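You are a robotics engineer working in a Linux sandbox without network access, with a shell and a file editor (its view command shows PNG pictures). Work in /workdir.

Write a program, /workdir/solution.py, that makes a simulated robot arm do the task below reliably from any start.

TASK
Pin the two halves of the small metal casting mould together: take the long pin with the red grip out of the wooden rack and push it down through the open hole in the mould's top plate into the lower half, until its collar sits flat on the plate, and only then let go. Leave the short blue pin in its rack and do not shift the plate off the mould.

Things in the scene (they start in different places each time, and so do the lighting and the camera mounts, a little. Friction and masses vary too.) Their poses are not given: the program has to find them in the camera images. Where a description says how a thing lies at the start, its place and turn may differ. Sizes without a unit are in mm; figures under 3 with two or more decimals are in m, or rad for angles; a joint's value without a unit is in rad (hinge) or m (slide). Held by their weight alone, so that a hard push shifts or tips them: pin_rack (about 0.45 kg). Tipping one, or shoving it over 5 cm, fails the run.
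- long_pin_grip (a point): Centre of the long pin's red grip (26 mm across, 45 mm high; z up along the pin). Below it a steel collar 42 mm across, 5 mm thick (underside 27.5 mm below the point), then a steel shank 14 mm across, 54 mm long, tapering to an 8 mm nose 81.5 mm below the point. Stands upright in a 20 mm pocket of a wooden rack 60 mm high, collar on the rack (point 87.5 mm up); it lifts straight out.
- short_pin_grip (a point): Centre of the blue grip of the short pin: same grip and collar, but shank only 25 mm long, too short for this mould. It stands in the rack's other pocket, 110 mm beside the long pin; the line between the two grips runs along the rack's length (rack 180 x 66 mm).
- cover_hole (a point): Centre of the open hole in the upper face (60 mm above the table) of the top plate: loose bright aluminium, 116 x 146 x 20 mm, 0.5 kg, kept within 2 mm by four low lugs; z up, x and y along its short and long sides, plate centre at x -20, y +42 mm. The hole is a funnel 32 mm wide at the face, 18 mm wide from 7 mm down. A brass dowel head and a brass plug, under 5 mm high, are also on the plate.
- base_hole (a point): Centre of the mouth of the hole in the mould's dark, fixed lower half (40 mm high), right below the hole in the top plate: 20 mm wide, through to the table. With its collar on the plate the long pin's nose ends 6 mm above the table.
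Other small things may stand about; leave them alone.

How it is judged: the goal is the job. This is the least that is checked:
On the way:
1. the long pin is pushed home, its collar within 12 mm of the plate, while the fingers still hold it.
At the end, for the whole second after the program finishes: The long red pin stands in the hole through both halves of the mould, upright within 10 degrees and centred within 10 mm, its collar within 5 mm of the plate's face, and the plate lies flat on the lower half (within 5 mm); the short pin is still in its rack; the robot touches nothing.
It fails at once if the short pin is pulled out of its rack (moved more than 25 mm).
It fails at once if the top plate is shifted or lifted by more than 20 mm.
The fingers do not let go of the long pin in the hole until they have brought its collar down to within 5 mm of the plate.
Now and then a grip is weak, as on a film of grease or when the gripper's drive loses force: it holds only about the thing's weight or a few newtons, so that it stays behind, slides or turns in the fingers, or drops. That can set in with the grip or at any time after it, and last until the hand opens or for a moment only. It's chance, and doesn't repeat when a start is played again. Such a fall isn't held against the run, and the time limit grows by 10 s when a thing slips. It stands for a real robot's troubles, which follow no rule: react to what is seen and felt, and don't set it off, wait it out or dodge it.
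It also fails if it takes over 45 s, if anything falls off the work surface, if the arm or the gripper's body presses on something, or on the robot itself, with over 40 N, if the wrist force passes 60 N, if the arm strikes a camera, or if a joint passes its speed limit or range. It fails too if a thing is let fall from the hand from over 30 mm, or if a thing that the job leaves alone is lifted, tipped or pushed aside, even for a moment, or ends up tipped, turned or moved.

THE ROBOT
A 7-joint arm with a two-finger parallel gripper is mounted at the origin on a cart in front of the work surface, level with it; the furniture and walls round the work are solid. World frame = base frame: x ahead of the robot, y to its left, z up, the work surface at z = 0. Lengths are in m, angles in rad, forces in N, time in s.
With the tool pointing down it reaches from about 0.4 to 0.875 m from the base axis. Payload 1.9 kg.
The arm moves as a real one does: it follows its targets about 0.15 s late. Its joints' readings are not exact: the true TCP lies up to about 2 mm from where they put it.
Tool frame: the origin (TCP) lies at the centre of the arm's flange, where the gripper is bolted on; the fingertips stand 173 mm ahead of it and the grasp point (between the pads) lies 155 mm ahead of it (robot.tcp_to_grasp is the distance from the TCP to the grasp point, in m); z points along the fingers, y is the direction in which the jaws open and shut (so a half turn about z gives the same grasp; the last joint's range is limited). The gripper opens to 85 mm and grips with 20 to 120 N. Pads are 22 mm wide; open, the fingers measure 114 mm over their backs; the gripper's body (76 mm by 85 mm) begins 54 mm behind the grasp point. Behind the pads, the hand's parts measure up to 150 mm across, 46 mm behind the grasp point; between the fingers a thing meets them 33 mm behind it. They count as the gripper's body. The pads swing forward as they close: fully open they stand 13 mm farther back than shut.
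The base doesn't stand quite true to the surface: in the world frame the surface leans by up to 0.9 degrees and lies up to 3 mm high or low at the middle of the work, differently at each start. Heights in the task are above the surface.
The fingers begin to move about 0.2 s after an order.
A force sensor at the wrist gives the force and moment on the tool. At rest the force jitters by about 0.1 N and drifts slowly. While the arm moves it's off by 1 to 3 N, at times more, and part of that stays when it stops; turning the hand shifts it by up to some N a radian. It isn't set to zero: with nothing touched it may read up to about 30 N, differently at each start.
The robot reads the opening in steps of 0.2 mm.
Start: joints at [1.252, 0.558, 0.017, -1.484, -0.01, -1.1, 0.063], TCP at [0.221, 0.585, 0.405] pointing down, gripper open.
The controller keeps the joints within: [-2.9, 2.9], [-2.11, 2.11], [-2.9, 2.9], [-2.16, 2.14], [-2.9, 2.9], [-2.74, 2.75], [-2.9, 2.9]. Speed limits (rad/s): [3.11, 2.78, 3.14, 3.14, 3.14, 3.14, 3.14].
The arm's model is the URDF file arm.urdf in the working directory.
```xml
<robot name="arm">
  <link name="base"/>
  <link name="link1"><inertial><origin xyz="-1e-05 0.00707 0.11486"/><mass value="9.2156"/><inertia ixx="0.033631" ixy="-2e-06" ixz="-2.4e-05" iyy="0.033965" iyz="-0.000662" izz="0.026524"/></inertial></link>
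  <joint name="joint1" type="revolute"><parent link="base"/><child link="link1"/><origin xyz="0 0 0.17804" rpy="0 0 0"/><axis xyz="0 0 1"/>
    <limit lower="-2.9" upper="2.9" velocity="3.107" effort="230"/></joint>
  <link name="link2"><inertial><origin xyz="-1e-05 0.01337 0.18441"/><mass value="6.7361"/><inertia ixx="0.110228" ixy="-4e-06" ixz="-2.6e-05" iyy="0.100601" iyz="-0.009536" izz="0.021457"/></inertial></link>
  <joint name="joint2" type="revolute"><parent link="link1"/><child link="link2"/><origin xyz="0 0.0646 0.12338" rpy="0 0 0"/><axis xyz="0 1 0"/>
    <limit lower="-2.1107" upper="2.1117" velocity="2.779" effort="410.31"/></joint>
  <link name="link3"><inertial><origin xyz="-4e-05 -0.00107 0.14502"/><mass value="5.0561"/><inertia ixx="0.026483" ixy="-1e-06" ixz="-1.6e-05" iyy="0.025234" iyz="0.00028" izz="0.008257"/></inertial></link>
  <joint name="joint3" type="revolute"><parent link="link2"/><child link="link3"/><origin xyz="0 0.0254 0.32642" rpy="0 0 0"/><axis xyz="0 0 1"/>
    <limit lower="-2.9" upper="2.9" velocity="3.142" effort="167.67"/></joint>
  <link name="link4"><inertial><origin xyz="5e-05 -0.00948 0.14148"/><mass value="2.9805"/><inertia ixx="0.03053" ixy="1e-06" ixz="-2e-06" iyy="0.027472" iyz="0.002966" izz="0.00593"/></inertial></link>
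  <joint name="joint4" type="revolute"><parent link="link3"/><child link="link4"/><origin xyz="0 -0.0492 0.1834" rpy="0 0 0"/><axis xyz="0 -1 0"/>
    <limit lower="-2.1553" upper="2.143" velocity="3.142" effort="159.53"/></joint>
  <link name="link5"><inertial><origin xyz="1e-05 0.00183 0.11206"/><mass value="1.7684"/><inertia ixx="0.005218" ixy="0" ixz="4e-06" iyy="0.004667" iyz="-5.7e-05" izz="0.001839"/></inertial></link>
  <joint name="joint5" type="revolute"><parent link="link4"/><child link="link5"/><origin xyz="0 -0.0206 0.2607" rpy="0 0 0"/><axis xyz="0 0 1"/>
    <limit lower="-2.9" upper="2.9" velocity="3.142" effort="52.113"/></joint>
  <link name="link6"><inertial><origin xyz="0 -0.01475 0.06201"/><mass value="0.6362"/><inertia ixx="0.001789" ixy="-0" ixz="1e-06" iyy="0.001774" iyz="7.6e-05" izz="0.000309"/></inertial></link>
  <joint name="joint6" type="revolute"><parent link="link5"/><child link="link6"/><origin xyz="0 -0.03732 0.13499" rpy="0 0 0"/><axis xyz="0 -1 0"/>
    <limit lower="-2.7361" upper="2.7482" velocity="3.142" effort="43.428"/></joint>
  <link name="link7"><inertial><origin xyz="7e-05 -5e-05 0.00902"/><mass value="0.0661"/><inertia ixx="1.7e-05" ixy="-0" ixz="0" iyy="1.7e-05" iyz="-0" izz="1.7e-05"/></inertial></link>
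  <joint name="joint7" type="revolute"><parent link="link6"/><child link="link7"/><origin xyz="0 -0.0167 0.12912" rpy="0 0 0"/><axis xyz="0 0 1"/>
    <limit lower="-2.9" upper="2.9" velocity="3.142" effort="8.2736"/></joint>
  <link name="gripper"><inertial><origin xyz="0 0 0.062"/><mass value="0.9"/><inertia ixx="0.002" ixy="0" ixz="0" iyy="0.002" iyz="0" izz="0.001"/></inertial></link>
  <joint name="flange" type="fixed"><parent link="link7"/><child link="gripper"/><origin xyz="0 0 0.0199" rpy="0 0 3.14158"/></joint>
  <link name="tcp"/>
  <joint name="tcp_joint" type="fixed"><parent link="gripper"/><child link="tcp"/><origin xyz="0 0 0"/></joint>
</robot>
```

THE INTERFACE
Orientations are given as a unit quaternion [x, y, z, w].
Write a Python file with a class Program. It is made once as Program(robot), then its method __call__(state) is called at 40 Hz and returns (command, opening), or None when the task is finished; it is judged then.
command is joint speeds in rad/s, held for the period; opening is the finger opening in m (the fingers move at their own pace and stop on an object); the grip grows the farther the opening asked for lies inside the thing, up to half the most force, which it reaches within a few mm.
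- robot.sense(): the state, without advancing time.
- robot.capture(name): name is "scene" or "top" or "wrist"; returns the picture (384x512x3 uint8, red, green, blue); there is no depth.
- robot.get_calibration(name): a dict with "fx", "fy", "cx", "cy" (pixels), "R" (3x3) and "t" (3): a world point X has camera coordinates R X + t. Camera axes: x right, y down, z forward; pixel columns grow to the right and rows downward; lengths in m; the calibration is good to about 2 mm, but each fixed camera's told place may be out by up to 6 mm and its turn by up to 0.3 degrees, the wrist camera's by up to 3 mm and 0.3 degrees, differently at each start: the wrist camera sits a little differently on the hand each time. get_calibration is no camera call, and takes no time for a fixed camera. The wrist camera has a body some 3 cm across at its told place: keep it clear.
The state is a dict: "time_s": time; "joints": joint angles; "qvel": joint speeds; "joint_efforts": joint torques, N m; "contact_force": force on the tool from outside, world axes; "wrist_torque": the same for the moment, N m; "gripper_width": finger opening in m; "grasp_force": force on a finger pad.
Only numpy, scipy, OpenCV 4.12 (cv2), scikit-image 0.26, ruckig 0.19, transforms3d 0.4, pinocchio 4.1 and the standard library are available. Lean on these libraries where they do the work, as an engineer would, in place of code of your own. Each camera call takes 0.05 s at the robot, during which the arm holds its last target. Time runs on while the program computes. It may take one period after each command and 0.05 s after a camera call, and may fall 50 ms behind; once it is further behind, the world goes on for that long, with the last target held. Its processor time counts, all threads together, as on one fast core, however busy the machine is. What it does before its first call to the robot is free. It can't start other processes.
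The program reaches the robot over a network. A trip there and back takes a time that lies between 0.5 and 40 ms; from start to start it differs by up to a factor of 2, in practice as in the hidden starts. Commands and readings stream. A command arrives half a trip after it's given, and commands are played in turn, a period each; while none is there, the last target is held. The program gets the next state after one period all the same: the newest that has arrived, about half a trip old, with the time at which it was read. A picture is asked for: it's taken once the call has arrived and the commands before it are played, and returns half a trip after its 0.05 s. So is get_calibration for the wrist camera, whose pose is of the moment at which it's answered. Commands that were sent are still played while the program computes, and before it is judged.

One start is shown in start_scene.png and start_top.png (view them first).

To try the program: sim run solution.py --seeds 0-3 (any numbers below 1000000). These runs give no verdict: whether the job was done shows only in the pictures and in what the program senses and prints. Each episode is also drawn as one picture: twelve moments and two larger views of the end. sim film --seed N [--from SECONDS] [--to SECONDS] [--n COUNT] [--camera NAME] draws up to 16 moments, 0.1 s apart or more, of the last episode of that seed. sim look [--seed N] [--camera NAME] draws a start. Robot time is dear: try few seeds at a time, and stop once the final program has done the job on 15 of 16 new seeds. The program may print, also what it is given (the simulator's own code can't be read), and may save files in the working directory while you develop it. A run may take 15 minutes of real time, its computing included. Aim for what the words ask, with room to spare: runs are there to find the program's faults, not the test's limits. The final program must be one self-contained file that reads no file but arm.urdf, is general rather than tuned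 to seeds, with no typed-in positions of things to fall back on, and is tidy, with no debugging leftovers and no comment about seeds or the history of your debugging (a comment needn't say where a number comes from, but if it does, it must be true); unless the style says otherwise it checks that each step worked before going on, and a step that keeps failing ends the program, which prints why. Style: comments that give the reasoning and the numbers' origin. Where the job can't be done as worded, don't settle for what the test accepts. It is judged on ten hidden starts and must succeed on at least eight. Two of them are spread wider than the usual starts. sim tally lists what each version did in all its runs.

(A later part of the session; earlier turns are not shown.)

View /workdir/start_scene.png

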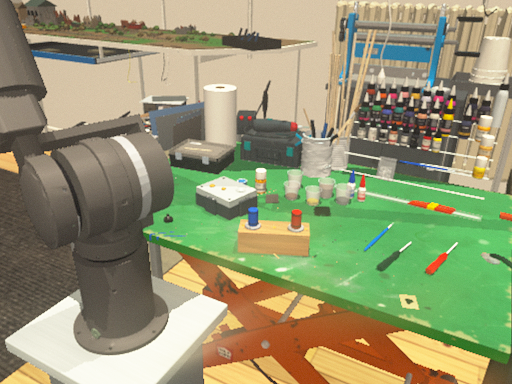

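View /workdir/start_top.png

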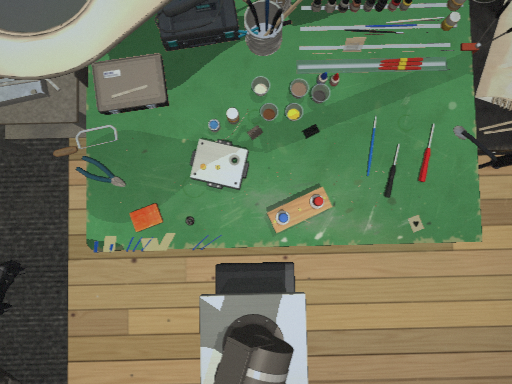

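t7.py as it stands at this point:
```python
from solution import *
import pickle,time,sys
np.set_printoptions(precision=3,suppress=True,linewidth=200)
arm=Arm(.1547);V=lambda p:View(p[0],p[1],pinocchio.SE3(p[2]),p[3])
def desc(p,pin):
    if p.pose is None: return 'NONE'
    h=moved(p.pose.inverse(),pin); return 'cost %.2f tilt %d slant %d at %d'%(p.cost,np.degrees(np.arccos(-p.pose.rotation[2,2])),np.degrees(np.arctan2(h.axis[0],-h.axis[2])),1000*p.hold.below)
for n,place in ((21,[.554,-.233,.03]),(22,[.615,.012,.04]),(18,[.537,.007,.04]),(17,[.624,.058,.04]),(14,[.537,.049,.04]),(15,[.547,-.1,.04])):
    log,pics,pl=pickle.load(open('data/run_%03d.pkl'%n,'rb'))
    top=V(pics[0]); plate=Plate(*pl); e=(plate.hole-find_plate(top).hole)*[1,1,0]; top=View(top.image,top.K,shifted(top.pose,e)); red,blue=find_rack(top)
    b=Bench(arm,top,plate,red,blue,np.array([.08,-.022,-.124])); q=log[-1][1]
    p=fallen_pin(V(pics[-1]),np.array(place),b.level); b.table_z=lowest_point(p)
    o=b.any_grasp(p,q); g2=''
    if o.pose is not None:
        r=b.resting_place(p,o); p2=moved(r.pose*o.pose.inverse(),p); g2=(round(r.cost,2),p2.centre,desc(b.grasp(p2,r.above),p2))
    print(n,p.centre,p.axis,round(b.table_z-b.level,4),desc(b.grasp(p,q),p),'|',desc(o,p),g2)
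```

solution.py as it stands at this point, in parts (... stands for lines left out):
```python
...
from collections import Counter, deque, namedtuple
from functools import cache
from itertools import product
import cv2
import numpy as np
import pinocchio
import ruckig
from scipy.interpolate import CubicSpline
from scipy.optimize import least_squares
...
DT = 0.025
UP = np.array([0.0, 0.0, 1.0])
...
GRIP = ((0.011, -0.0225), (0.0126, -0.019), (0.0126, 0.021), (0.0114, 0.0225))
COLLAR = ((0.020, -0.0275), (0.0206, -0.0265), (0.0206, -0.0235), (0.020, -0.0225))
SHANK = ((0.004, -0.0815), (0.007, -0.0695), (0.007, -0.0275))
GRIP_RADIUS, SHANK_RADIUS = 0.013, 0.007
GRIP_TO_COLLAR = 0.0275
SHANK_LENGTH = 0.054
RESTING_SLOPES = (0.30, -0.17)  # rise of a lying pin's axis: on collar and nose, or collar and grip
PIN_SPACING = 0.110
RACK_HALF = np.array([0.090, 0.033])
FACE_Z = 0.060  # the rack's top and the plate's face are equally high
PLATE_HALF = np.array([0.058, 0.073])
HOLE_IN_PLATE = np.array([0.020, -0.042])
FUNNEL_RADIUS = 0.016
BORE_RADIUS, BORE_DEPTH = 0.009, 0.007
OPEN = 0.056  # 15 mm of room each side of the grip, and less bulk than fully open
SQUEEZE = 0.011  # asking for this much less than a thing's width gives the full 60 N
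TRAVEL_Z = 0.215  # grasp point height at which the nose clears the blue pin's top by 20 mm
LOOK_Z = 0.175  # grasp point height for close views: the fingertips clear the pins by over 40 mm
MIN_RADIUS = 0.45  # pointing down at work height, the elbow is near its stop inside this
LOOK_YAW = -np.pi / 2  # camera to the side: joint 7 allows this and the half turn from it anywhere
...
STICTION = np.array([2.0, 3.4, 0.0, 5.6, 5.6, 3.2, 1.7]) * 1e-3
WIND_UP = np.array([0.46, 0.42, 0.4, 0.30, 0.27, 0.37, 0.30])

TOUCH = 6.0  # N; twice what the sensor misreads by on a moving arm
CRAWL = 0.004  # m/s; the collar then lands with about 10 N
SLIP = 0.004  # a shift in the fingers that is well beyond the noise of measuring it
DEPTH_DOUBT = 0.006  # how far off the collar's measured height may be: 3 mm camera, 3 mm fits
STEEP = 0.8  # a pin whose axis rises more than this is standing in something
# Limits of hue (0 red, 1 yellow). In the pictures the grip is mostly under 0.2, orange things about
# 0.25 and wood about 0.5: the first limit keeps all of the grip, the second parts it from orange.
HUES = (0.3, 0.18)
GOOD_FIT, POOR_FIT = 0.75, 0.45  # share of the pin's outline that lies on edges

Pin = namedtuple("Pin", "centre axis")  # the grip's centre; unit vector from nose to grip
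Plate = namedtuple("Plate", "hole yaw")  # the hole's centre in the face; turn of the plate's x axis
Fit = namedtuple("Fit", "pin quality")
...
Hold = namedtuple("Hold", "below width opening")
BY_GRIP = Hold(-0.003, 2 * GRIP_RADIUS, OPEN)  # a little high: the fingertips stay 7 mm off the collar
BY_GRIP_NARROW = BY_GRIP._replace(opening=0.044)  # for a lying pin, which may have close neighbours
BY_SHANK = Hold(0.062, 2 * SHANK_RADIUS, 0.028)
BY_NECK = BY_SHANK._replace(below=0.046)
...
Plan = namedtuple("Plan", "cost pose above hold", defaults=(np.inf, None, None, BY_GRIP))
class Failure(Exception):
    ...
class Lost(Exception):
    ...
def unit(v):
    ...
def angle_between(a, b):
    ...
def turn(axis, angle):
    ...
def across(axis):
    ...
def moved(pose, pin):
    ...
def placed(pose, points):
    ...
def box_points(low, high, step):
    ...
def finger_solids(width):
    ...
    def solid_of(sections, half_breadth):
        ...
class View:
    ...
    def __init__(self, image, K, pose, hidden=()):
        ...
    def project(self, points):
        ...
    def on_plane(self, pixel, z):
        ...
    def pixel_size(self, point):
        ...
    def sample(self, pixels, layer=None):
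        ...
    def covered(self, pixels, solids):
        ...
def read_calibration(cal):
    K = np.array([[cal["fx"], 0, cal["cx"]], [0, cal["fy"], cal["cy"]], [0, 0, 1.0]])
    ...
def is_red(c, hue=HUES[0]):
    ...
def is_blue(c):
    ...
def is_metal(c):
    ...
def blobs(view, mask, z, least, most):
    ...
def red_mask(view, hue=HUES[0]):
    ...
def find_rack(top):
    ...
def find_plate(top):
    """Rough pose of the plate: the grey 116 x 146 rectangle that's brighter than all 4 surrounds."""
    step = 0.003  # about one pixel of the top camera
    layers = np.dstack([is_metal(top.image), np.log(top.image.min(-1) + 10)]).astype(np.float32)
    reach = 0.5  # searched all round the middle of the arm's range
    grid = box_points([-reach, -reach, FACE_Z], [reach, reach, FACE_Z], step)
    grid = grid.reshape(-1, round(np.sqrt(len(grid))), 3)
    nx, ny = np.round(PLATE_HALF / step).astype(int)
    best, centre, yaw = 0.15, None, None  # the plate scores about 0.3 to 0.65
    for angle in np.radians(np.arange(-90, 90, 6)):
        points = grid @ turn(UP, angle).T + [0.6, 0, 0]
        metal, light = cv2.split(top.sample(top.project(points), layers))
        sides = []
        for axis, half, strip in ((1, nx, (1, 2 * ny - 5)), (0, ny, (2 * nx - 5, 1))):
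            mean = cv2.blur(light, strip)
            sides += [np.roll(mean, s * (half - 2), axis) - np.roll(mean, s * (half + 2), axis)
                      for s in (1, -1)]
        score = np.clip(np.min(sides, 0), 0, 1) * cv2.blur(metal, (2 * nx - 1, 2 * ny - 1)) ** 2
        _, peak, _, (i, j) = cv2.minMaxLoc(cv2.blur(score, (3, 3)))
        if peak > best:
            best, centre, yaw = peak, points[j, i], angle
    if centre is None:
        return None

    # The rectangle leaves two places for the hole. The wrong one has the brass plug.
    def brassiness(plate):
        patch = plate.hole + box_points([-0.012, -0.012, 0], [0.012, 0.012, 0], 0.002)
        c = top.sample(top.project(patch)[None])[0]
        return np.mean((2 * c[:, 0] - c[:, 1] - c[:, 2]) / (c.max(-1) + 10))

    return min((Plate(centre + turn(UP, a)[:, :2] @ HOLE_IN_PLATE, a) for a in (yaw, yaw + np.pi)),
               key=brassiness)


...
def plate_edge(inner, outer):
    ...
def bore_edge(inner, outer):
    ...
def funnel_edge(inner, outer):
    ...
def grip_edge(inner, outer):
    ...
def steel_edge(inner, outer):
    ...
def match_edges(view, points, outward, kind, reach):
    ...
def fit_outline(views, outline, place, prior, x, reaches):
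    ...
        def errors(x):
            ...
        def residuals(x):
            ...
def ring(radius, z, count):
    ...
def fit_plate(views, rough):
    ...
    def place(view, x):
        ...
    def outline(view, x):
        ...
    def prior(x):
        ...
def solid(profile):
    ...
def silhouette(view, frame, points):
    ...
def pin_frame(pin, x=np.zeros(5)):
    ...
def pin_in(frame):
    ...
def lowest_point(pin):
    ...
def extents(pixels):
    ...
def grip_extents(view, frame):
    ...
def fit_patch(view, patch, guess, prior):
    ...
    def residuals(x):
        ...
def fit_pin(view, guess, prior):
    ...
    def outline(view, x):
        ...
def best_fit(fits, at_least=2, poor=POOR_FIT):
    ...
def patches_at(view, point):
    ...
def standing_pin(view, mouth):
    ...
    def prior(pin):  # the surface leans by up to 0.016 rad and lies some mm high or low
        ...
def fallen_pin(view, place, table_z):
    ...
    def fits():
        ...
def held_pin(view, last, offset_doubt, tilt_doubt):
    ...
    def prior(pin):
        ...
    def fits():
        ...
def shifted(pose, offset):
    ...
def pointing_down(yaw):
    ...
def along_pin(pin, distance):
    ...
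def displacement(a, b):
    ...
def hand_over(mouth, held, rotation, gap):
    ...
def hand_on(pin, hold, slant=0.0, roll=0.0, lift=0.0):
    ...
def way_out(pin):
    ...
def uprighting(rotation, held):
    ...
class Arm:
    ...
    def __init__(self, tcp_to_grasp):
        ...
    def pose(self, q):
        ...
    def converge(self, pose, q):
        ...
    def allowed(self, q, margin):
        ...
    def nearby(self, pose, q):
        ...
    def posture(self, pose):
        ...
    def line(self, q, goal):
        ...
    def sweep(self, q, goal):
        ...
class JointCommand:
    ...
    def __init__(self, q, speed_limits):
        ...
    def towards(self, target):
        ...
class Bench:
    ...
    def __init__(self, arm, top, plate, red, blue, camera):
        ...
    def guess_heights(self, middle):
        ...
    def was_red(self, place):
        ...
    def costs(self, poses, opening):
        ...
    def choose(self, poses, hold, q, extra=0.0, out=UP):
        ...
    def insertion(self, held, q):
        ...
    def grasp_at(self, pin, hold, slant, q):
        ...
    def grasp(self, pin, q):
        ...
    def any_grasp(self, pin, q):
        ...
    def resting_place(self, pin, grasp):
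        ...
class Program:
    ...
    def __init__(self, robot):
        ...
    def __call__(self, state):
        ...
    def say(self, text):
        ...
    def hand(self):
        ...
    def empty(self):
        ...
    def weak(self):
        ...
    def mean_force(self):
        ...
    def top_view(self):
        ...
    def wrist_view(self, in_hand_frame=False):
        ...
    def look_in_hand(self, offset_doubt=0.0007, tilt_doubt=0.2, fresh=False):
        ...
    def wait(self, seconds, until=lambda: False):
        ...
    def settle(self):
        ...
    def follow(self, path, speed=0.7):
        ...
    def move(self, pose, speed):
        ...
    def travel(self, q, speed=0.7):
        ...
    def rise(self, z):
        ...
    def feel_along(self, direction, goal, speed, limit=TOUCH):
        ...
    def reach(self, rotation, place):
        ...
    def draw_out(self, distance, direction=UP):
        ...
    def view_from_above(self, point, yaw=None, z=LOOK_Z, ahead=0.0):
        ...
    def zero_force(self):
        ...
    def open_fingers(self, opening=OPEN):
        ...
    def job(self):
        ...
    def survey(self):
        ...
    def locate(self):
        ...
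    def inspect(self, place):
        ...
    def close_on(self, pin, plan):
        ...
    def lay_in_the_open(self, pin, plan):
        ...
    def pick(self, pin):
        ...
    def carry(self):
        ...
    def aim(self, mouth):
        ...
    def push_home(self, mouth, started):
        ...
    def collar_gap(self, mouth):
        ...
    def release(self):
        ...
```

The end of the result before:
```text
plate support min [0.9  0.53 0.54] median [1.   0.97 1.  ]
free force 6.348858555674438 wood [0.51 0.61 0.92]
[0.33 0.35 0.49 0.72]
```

```bash
cd /workdir; sed -i 's/0.25 and wood about 0.5: the first/0.25 and wood over 0.5: the first/; s/scores about 0.3 to 0.65/scores about 0.3 to 0.7/' solution.py; sim run solution.py --seeds 7001-7008
```

```text
seed 7001: ran (23.3 s, 1.11 s of it while the program computed)
  peaks (forces smoothed over 0.04 s; joint_speed as a share of its limit): {'wrist_N': 16.88, 'joint_speed': 0.73}
  printed:
      5.4 s  hole at [ 0.4856 -0.2559  0.0603]
     20.5 s  collar down (felt; gap -0.7 mm)
     21.9 s  done: the pin stands in the mould with its collar on the plate
seed 7002: ran (27.66 s, 0.84 s of it while the program computed)
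  peaks (forces smoothed over 0.04 s; joint_speed as a share of its limit): {'wrist_N': 18.02, 'joint_speed': 0.73}
  printed:
      5.2 s  hole at [ 0.4628 -0.1554  0.0623]
     10.8 s  the pin has left the fingers; starting again
     25.0 s  collar down (felt; gap -0.6 mm)
     26.4 s  done: the pin stands in the mould with its collar on the plate
seed 7003: ran (28.08 s, 0.79 s of it while the program computed)
  peaks (forces smoothed over 0.04 s; joint_speed as a share of its limit): {'wrist_N': 14.32, 'joint_speed': 0.73}
  printed:
      4.8 s  hole at [0.4632 0.087  0.0613]
     12.3 s  the pin has left the fingers; starting again
     25.4 s  collar down (felt; gap 0.6 mm)
     26.8 s  done: the pin stands in the mould with its collar on the plate
seed 7004: ran (21.42 s, 0.81 s of it while the program computed)
  peaks (forces smoothed over 0.04 s; joint_speed as a share of its limit): {'wrist_N': 23.83, 'joint_speed': 0.73}
  printed:
      5.0 s  hole at [ 0.5672 -0.0157  0.0611]
     18.7 s  collar down (felt; gap 0.8 mm)
     20.1 s  done: the pin stands in the mould with its collar on the plate
seed 7005: ran (21.24 s, 0.78 s of it while the program computed)
  peaks (forces smoothed over 0.04 s; joint_speed as a share of its limit): {'wrist_N': 14.27, 'joint_speed': 0.73}
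  printed:
      5.0 s  hole at [0.4959 0.0287 0.0645]
     18.6 s  collar down (felt; gap -0.7 mm)
     19.9 s  done: the pin stands in the mould with its collar on the plate
seed 7006: ran (23.09 s, 0.91 s of it while the program computed)
  peaks (forces smoothed over 0.04 s; joint_speed as a share of its limit): {'wrist_N': 17.68, 'joint_speed': 0.73}
  printed:
      5.8 s  hole at [ 0.4109 -0.3871  0.0592]
     20.4 s  collar down (felt; gap -1.1 mm)
     21.8 s  done: the pin stands in the mould with its collar on the plate
seed 7007: ran (21.25 s, 0.72 s of it while the program computed)
  peaks (forces smoothed over 0.04 s; joint_speed as a share of its limit): {'wrist_N': 23.04, 'joint_speed': 0.73}
  printed:
      4.9 s  hole at [0.4518 0.0309 0.0622]
     18.5 s  collar down (felt; gap -0.3 mm)
     19.9 s  done: the pin stands in the mould with its collar on the plate
seed 7008: ran (27.88 s, 0.82 s of it while the program computed)
  peaks (forces smoothed over 0.04 s; joint_speed as a share of its limit): {'wrist_N': 16.6, 'joint_speed': 0.73}
  printed:
      5.1 s  hole at [ 0.5361 -0.1999  0.0619]
     10.4 s  the pin has left the fingers; starting again
     25.2 s  collar down (felt; gap -0.6 mm)
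     26.6 s  done: the pin stands in the mould with its collar on the plate
seed 7001 drawn, picture: /workdir/pics/film_42_7001.png
seed 7002 drawn, picture: /workdir/pics/film_42_7002.png
seed 7003 drawn, picture: /workdir/pics/film_42_7003.png
seed 7004 drawn, picture: /workdir/pics/film_42_7004.png
seed 7005 drawn, picture: /workdir/pics/film_42_7005.png
seed 7006 drawn, picture: /workdir/pics/film_42_7006.png
seed 7007 drawn, picture: /workdir/pics/film_42_7007.png
seed 7008 drawn, picture: /workdir/pics/film_42_7008.png
8 run
```

```bash
cd /workdir; sim run solution.py --seeds 7009-7016 | grep -v "hole at\|printed"; python -c "
import cv2,numpy as np,glob
f=[sorted(glob.glob(f'pics/film_*_{s}.png'))[-1] for s in range(7001,7017)]
t=[cv2.imread(x)[675:] for x in f]
t=[np.hstack([cv2.resize(i[60:330,170:440],(200,200)),cv2.resize(i[130:330,730:1060],(330,200))]) for i in t]+[np.zeros((200,530,3),np.uint8)]*2
cv2.imwrite('m.png',np.vstack([np.hstack(t[i*3:i*3+3]) for i in range(6)]))"; sim film --seed 7003 --from 10.5 --to 13.5 --n 12 --camera wrist
```

View /workdir/m.png

```text
seed 7009: ran (22.84 s, 0.71 s of it while the program computed)
  peaks (forces smoothed over 0.04 s; joint_speed as a share of its limit): {'wrist_N': 20.31, 'joint_speed': 0.73}
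     20.1 s  collar down (felt; gap -1.8 mm)
     21.5 s  done: the pin stands in the mould with its collar on the plate
seed 7010: ran (21.85 s, 0.61 s of it while the program computed)
  peaks (forces smoothed over 0.04 s; joint_speed as a share of its limit): {'wrist_N': 18.42, 'joint_speed': 0.73}
     19.2 s  collar down (felt; gap 1.3 mm)
     20.6 s  done: the pin stands in the mould with its collar on the plate
seed 7011: ran (21.2 s, 0.56 s of it while the program computed)
  peaks (forces smoothed over 0.04 s; joint_speed as a share of its limit): {'wrist_N': 12.88, 'joint_speed': 0.73}
     18.6 s  collar down (felt; gap -1.4 mm)
     19.9 s  done: the pin stands in the mould with its collar on the plate
seed 7012: ran (22.45 s, 0.51 s of it while the program computed)
  peaks (forces smoothed over 0.04 s; joint_speed as a share of its limit): {'wrist_N': 21.72, 'joint_speed': 0.73}
     19.7 s  collar down (felt; gap -0.5 mm)
     21.1 s  done: the pin stands in the mould with its collar on the plate
seed 7013: ran (20.55 s, 0.58 s of it while the program computed)
  peaks (forces smoothed over 0.04 s; joint_speed as a share of its limit): {'wrist_N': 11.73, 'joint_speed': 0.73}
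     17.9 s  collar down (felt; gap 1.1 mm)
     19.2 s  done: the pin stands in the mould with its collar on the plate
seed 7014: ran (21.95 s, 0.86 s of it while the program computed)
  peaks (forces smoothed over 0.04 s; joint_speed as a share of its limit): {'wrist_N': 11.47, 'joint_speed': 0.73}
     19.3 s  collar down (felt; gap -1.1 mm)
     20.6 s  done: the pin stands in the mould with its collar on the plate
seed 7015: ran (23.04 s, 0.58 s of it while the program computed)
  peaks (forces smoothed over 0.04 s; joint_speed as a share of its limit): {'wrist_N': 19.95, 'joint_speed': 0.73}
     20.4 s  collar down (seen; gap 0.3 mm)
     21.7 s  done: the pin stands in the mould with its collar on the plate
seed 7016: ran (22.46 s, 0.87 s of it while the program computed)
  peaks (forces smoothed over 0.04 s; joint_speed as a share of its limit): {'wrist_N': 21.12, 'joint_speed': 0.73}
     19.7 s  collar down (felt; gap -1.4 mm)
     21.1 s  done: the pin stands in the mould with its collar on the plate
seed 7009 drawn, picture: /workdir/pics/film_50_7009.png
seed 7010 drawn, picture: /workdir/pics/film_50_7010.png
seed 7011 drawn, picture: /workdir/pics/film_50_7011.png
seed 7012 drawn, picture: /workdir/pics/film_50_7012.png
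seed 7013 drawn, picture: /workdir/pics/film_50_7013.png
seed 7014 drawn, picture: /workdir/pics/film_50_7014.png
seed 7015 drawn, picture: /workdir/pics/film_50_7015.png
seed 7016 drawn, picture: /workdir/pics/film_50_7016.png
8 run
picture: /workdir/pics/part_3_7003.png
```

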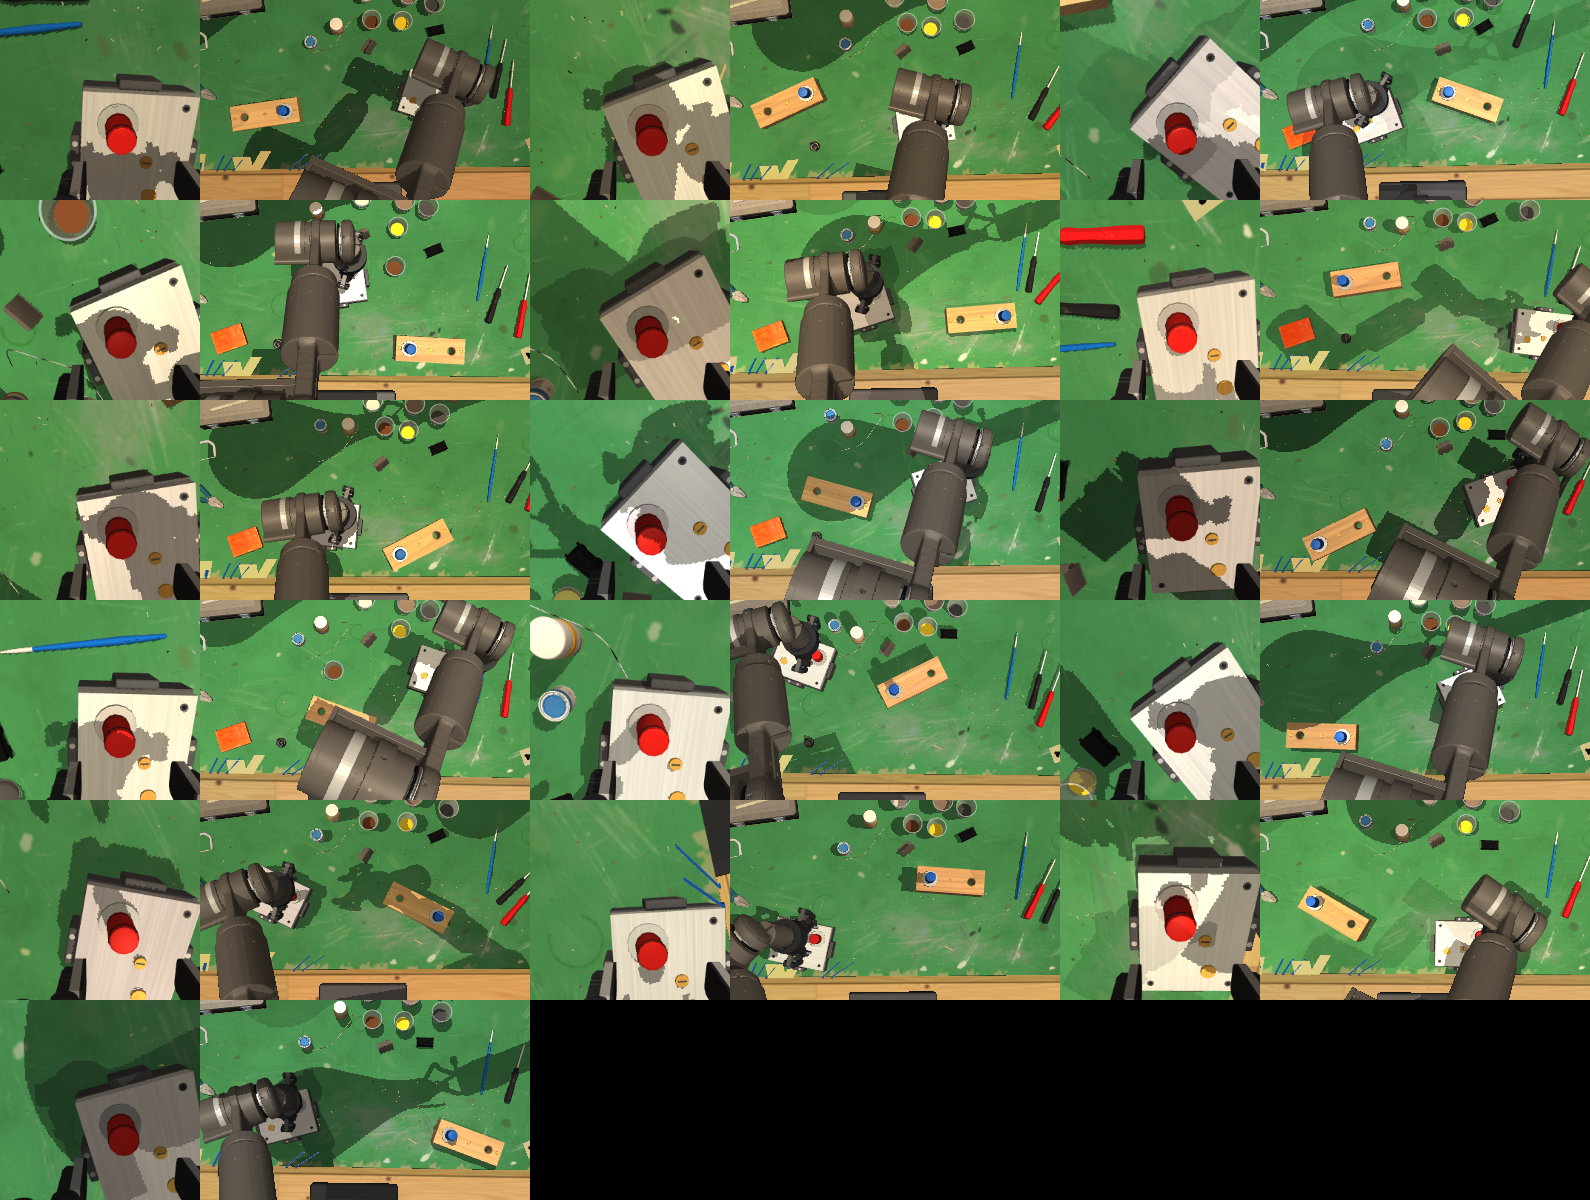

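```bash
cd /workdir; a=$(sim film --seed 7010 --from 19 --to 21.8 --n 2 --camera scene | awk '{print $2}'); python -c "
import cv2,numpy as np
a=cv2.imread('pics/part_3_7003.png'); b=cv2.imread('$a'); b=cv2.resize(b,(a.shape[1],b.shape[0]*a.shape[1]//b.shape[1])); cv2.imwrite('m.png',np.vstack([a,b]))"
sed -i 's/    print(n,p.centre/    if o.pose is not None: b.blocked.append(o.pose); print("  after block:",desc(b.any_grasp(p,q),p)); b.blocked.clear()\n&/' t7.py; python t7.py; sim tally; grep -n -i "seed\|debug\|/workdir" solution.py
```

View /workdir/m.png

```text
  after block: cost 0.29 tilt 20 slant -119 at 62
21 [ 0.553 -0.234  0.014] [ 0.534  0.828 -0.17 ] -0.0053 cost 2.56 tilt 39 slant -59 at -3 | cost 0.22 tilt 12 slant -105 at 62 (np.float64(4.05), array([ 0.495, -0.339,  0.014]), 'cost 6.79 tilt 29 slant -70 at -3')
  after block: cost 4.24 tilt 2 slant 75 at -3
22 [0.615 0.012 0.028] [ 0.752 -0.59   0.295] 0.0001 cost 6.30 tilt 22 slant -50 at -3 | cost 4.19 tilt 16 slant 59 at -3 (np.float64(1.93), array([ 0.5  , -0.   ,  0.028]), 'cost 1.63 tilt 32 slant -39 at -3')
18 [0.537 0.007 0.015] [ 0.908  0.383 -0.17 ] -0.0036 NONE | NONE 
  after block: cost 6.05 tilt 29 slant -119 at 62
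17 [0.623 0.058 0.016] [ 0.926  0.339 -0.168] -0.0006 NONE | cost 1.05 tilt 29 slant -119 at 62 (np.float64(5.51), array([ 0.547, -0.055,  0.016]), 'cost 6.65 tilt 39 slant -59 at -3')
  after block: cost 5.68 tilt 17 slant -90 at 46
14 [0.537 0.05  0.03 ] [0.299 0.906 0.299] -0.0003 NONE | cost 0.68 tilt 17 slant -90 at 46 (np.float64(3.28), array([ 0.55, -0.  ,  0.03]), 'cost 1.64 tilt 16 slant -59 at -3')
  after block: cost 0.22 tilt 14 slant 90 at 62
15 [ 0.547 -0.098  0.013] [ 0.199 -0.965 -0.168] -0.0013 cost 6.75 tilt 29 slant -70 at -3 | cost 0.03 tilt 5 slant 105 at 62 (np.float64(4.21), array([ 0.498, -0.05 ,  0.013]), 'cost 2.95 tilt 29 slant -70 at -3')
versions 1-6: 16 runs
version 7, drop.py: 2 runs, on seeds 11-12; peak wrist force 17 N, highest fall 106 mm, largest shift of a thing to be left alone 1 mm
version 8, drop.py: 1 runs, on seeds 11; peak wrist force 14 N, highest fall 102 mm, largest shift of a thing to be left alone 0 mm
version 9, drop.py: 4 runs, on seeds 11-14; peak wrist force 23 N, highest fall 107 mm, largest shift of a thing to be left alone 7 mm
version 10, drop.py: 4 runs, on seeds 13-16; peak wrist force 30 N, highest fall 105 mm, largest shift of a thing to be left alone 5 mm
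version 11, slip.py: 1 runs, on seeds 17; peak wrist force 18 N, highest fall 16 mm, largest shift of a thing to be left alone 0 mm
version 12, slip.py: 1 runs, on seeds 18; peak wrist force 52 N, highest fall 27 mm, largest shift of a thing to be left alone 0 mm
version 13, slip.py: 1 runs, on seeds 18; peak wrist force 26 N, highest fall 21 mm, largest shift of a thing to be left alone 2 mm
version 14, slip.py: 1 runs, on seeds 19; peak wrist force 12 N, highest fall 2 mm, largest shift of a thing to be left alone 0 mm
version 15, slip.py: 1 runs, on seeds 20; peak wrist force 13 N, highest fall 0 mm, largest shift of a thing to be left alone 0 mm
version 16, slip.py: 1 runs, on seeds 21; peak wrist force 19 N, highest fall 38 mm, largest shift of a thing to be left alone 0 mm
version 17, slip.py: 1 runs, on seeds 22; peak wrist force 16 N, highest fall 0 mm, largest shift of a thing to be left alone 0 mm
version 18, solution.py as it stands: 16 runs, on seeds 7001-7016; peak wrist force 24 N, highest fall 59 mm, largest shift of a thing to be left alone 1 mm
663:        seed = np.array([np.arctan2(*pose.translation[1::-1]), 0.6, 0, -1.6, 0, -0.95, 0])
664:        twist = self.pose(seed).rotation.T @ pose.rotation
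665:        seed[6] = np.arctan2(twist[1, 0] - twist[0, 1], twist[0, 0] + twist[1, 1])
666:        q = self.converge(pose, seed)
```

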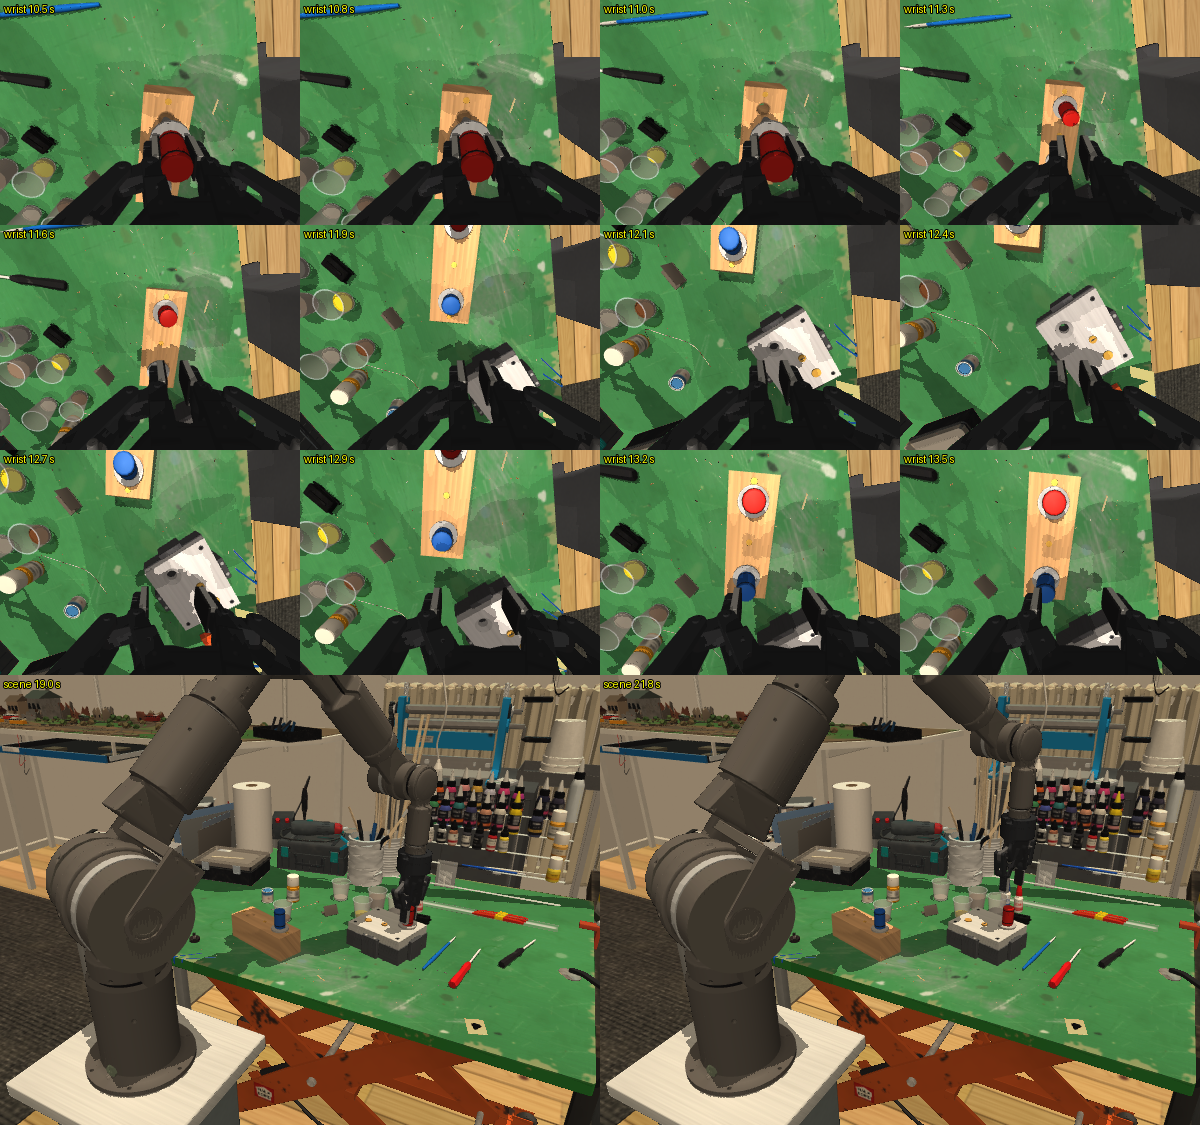

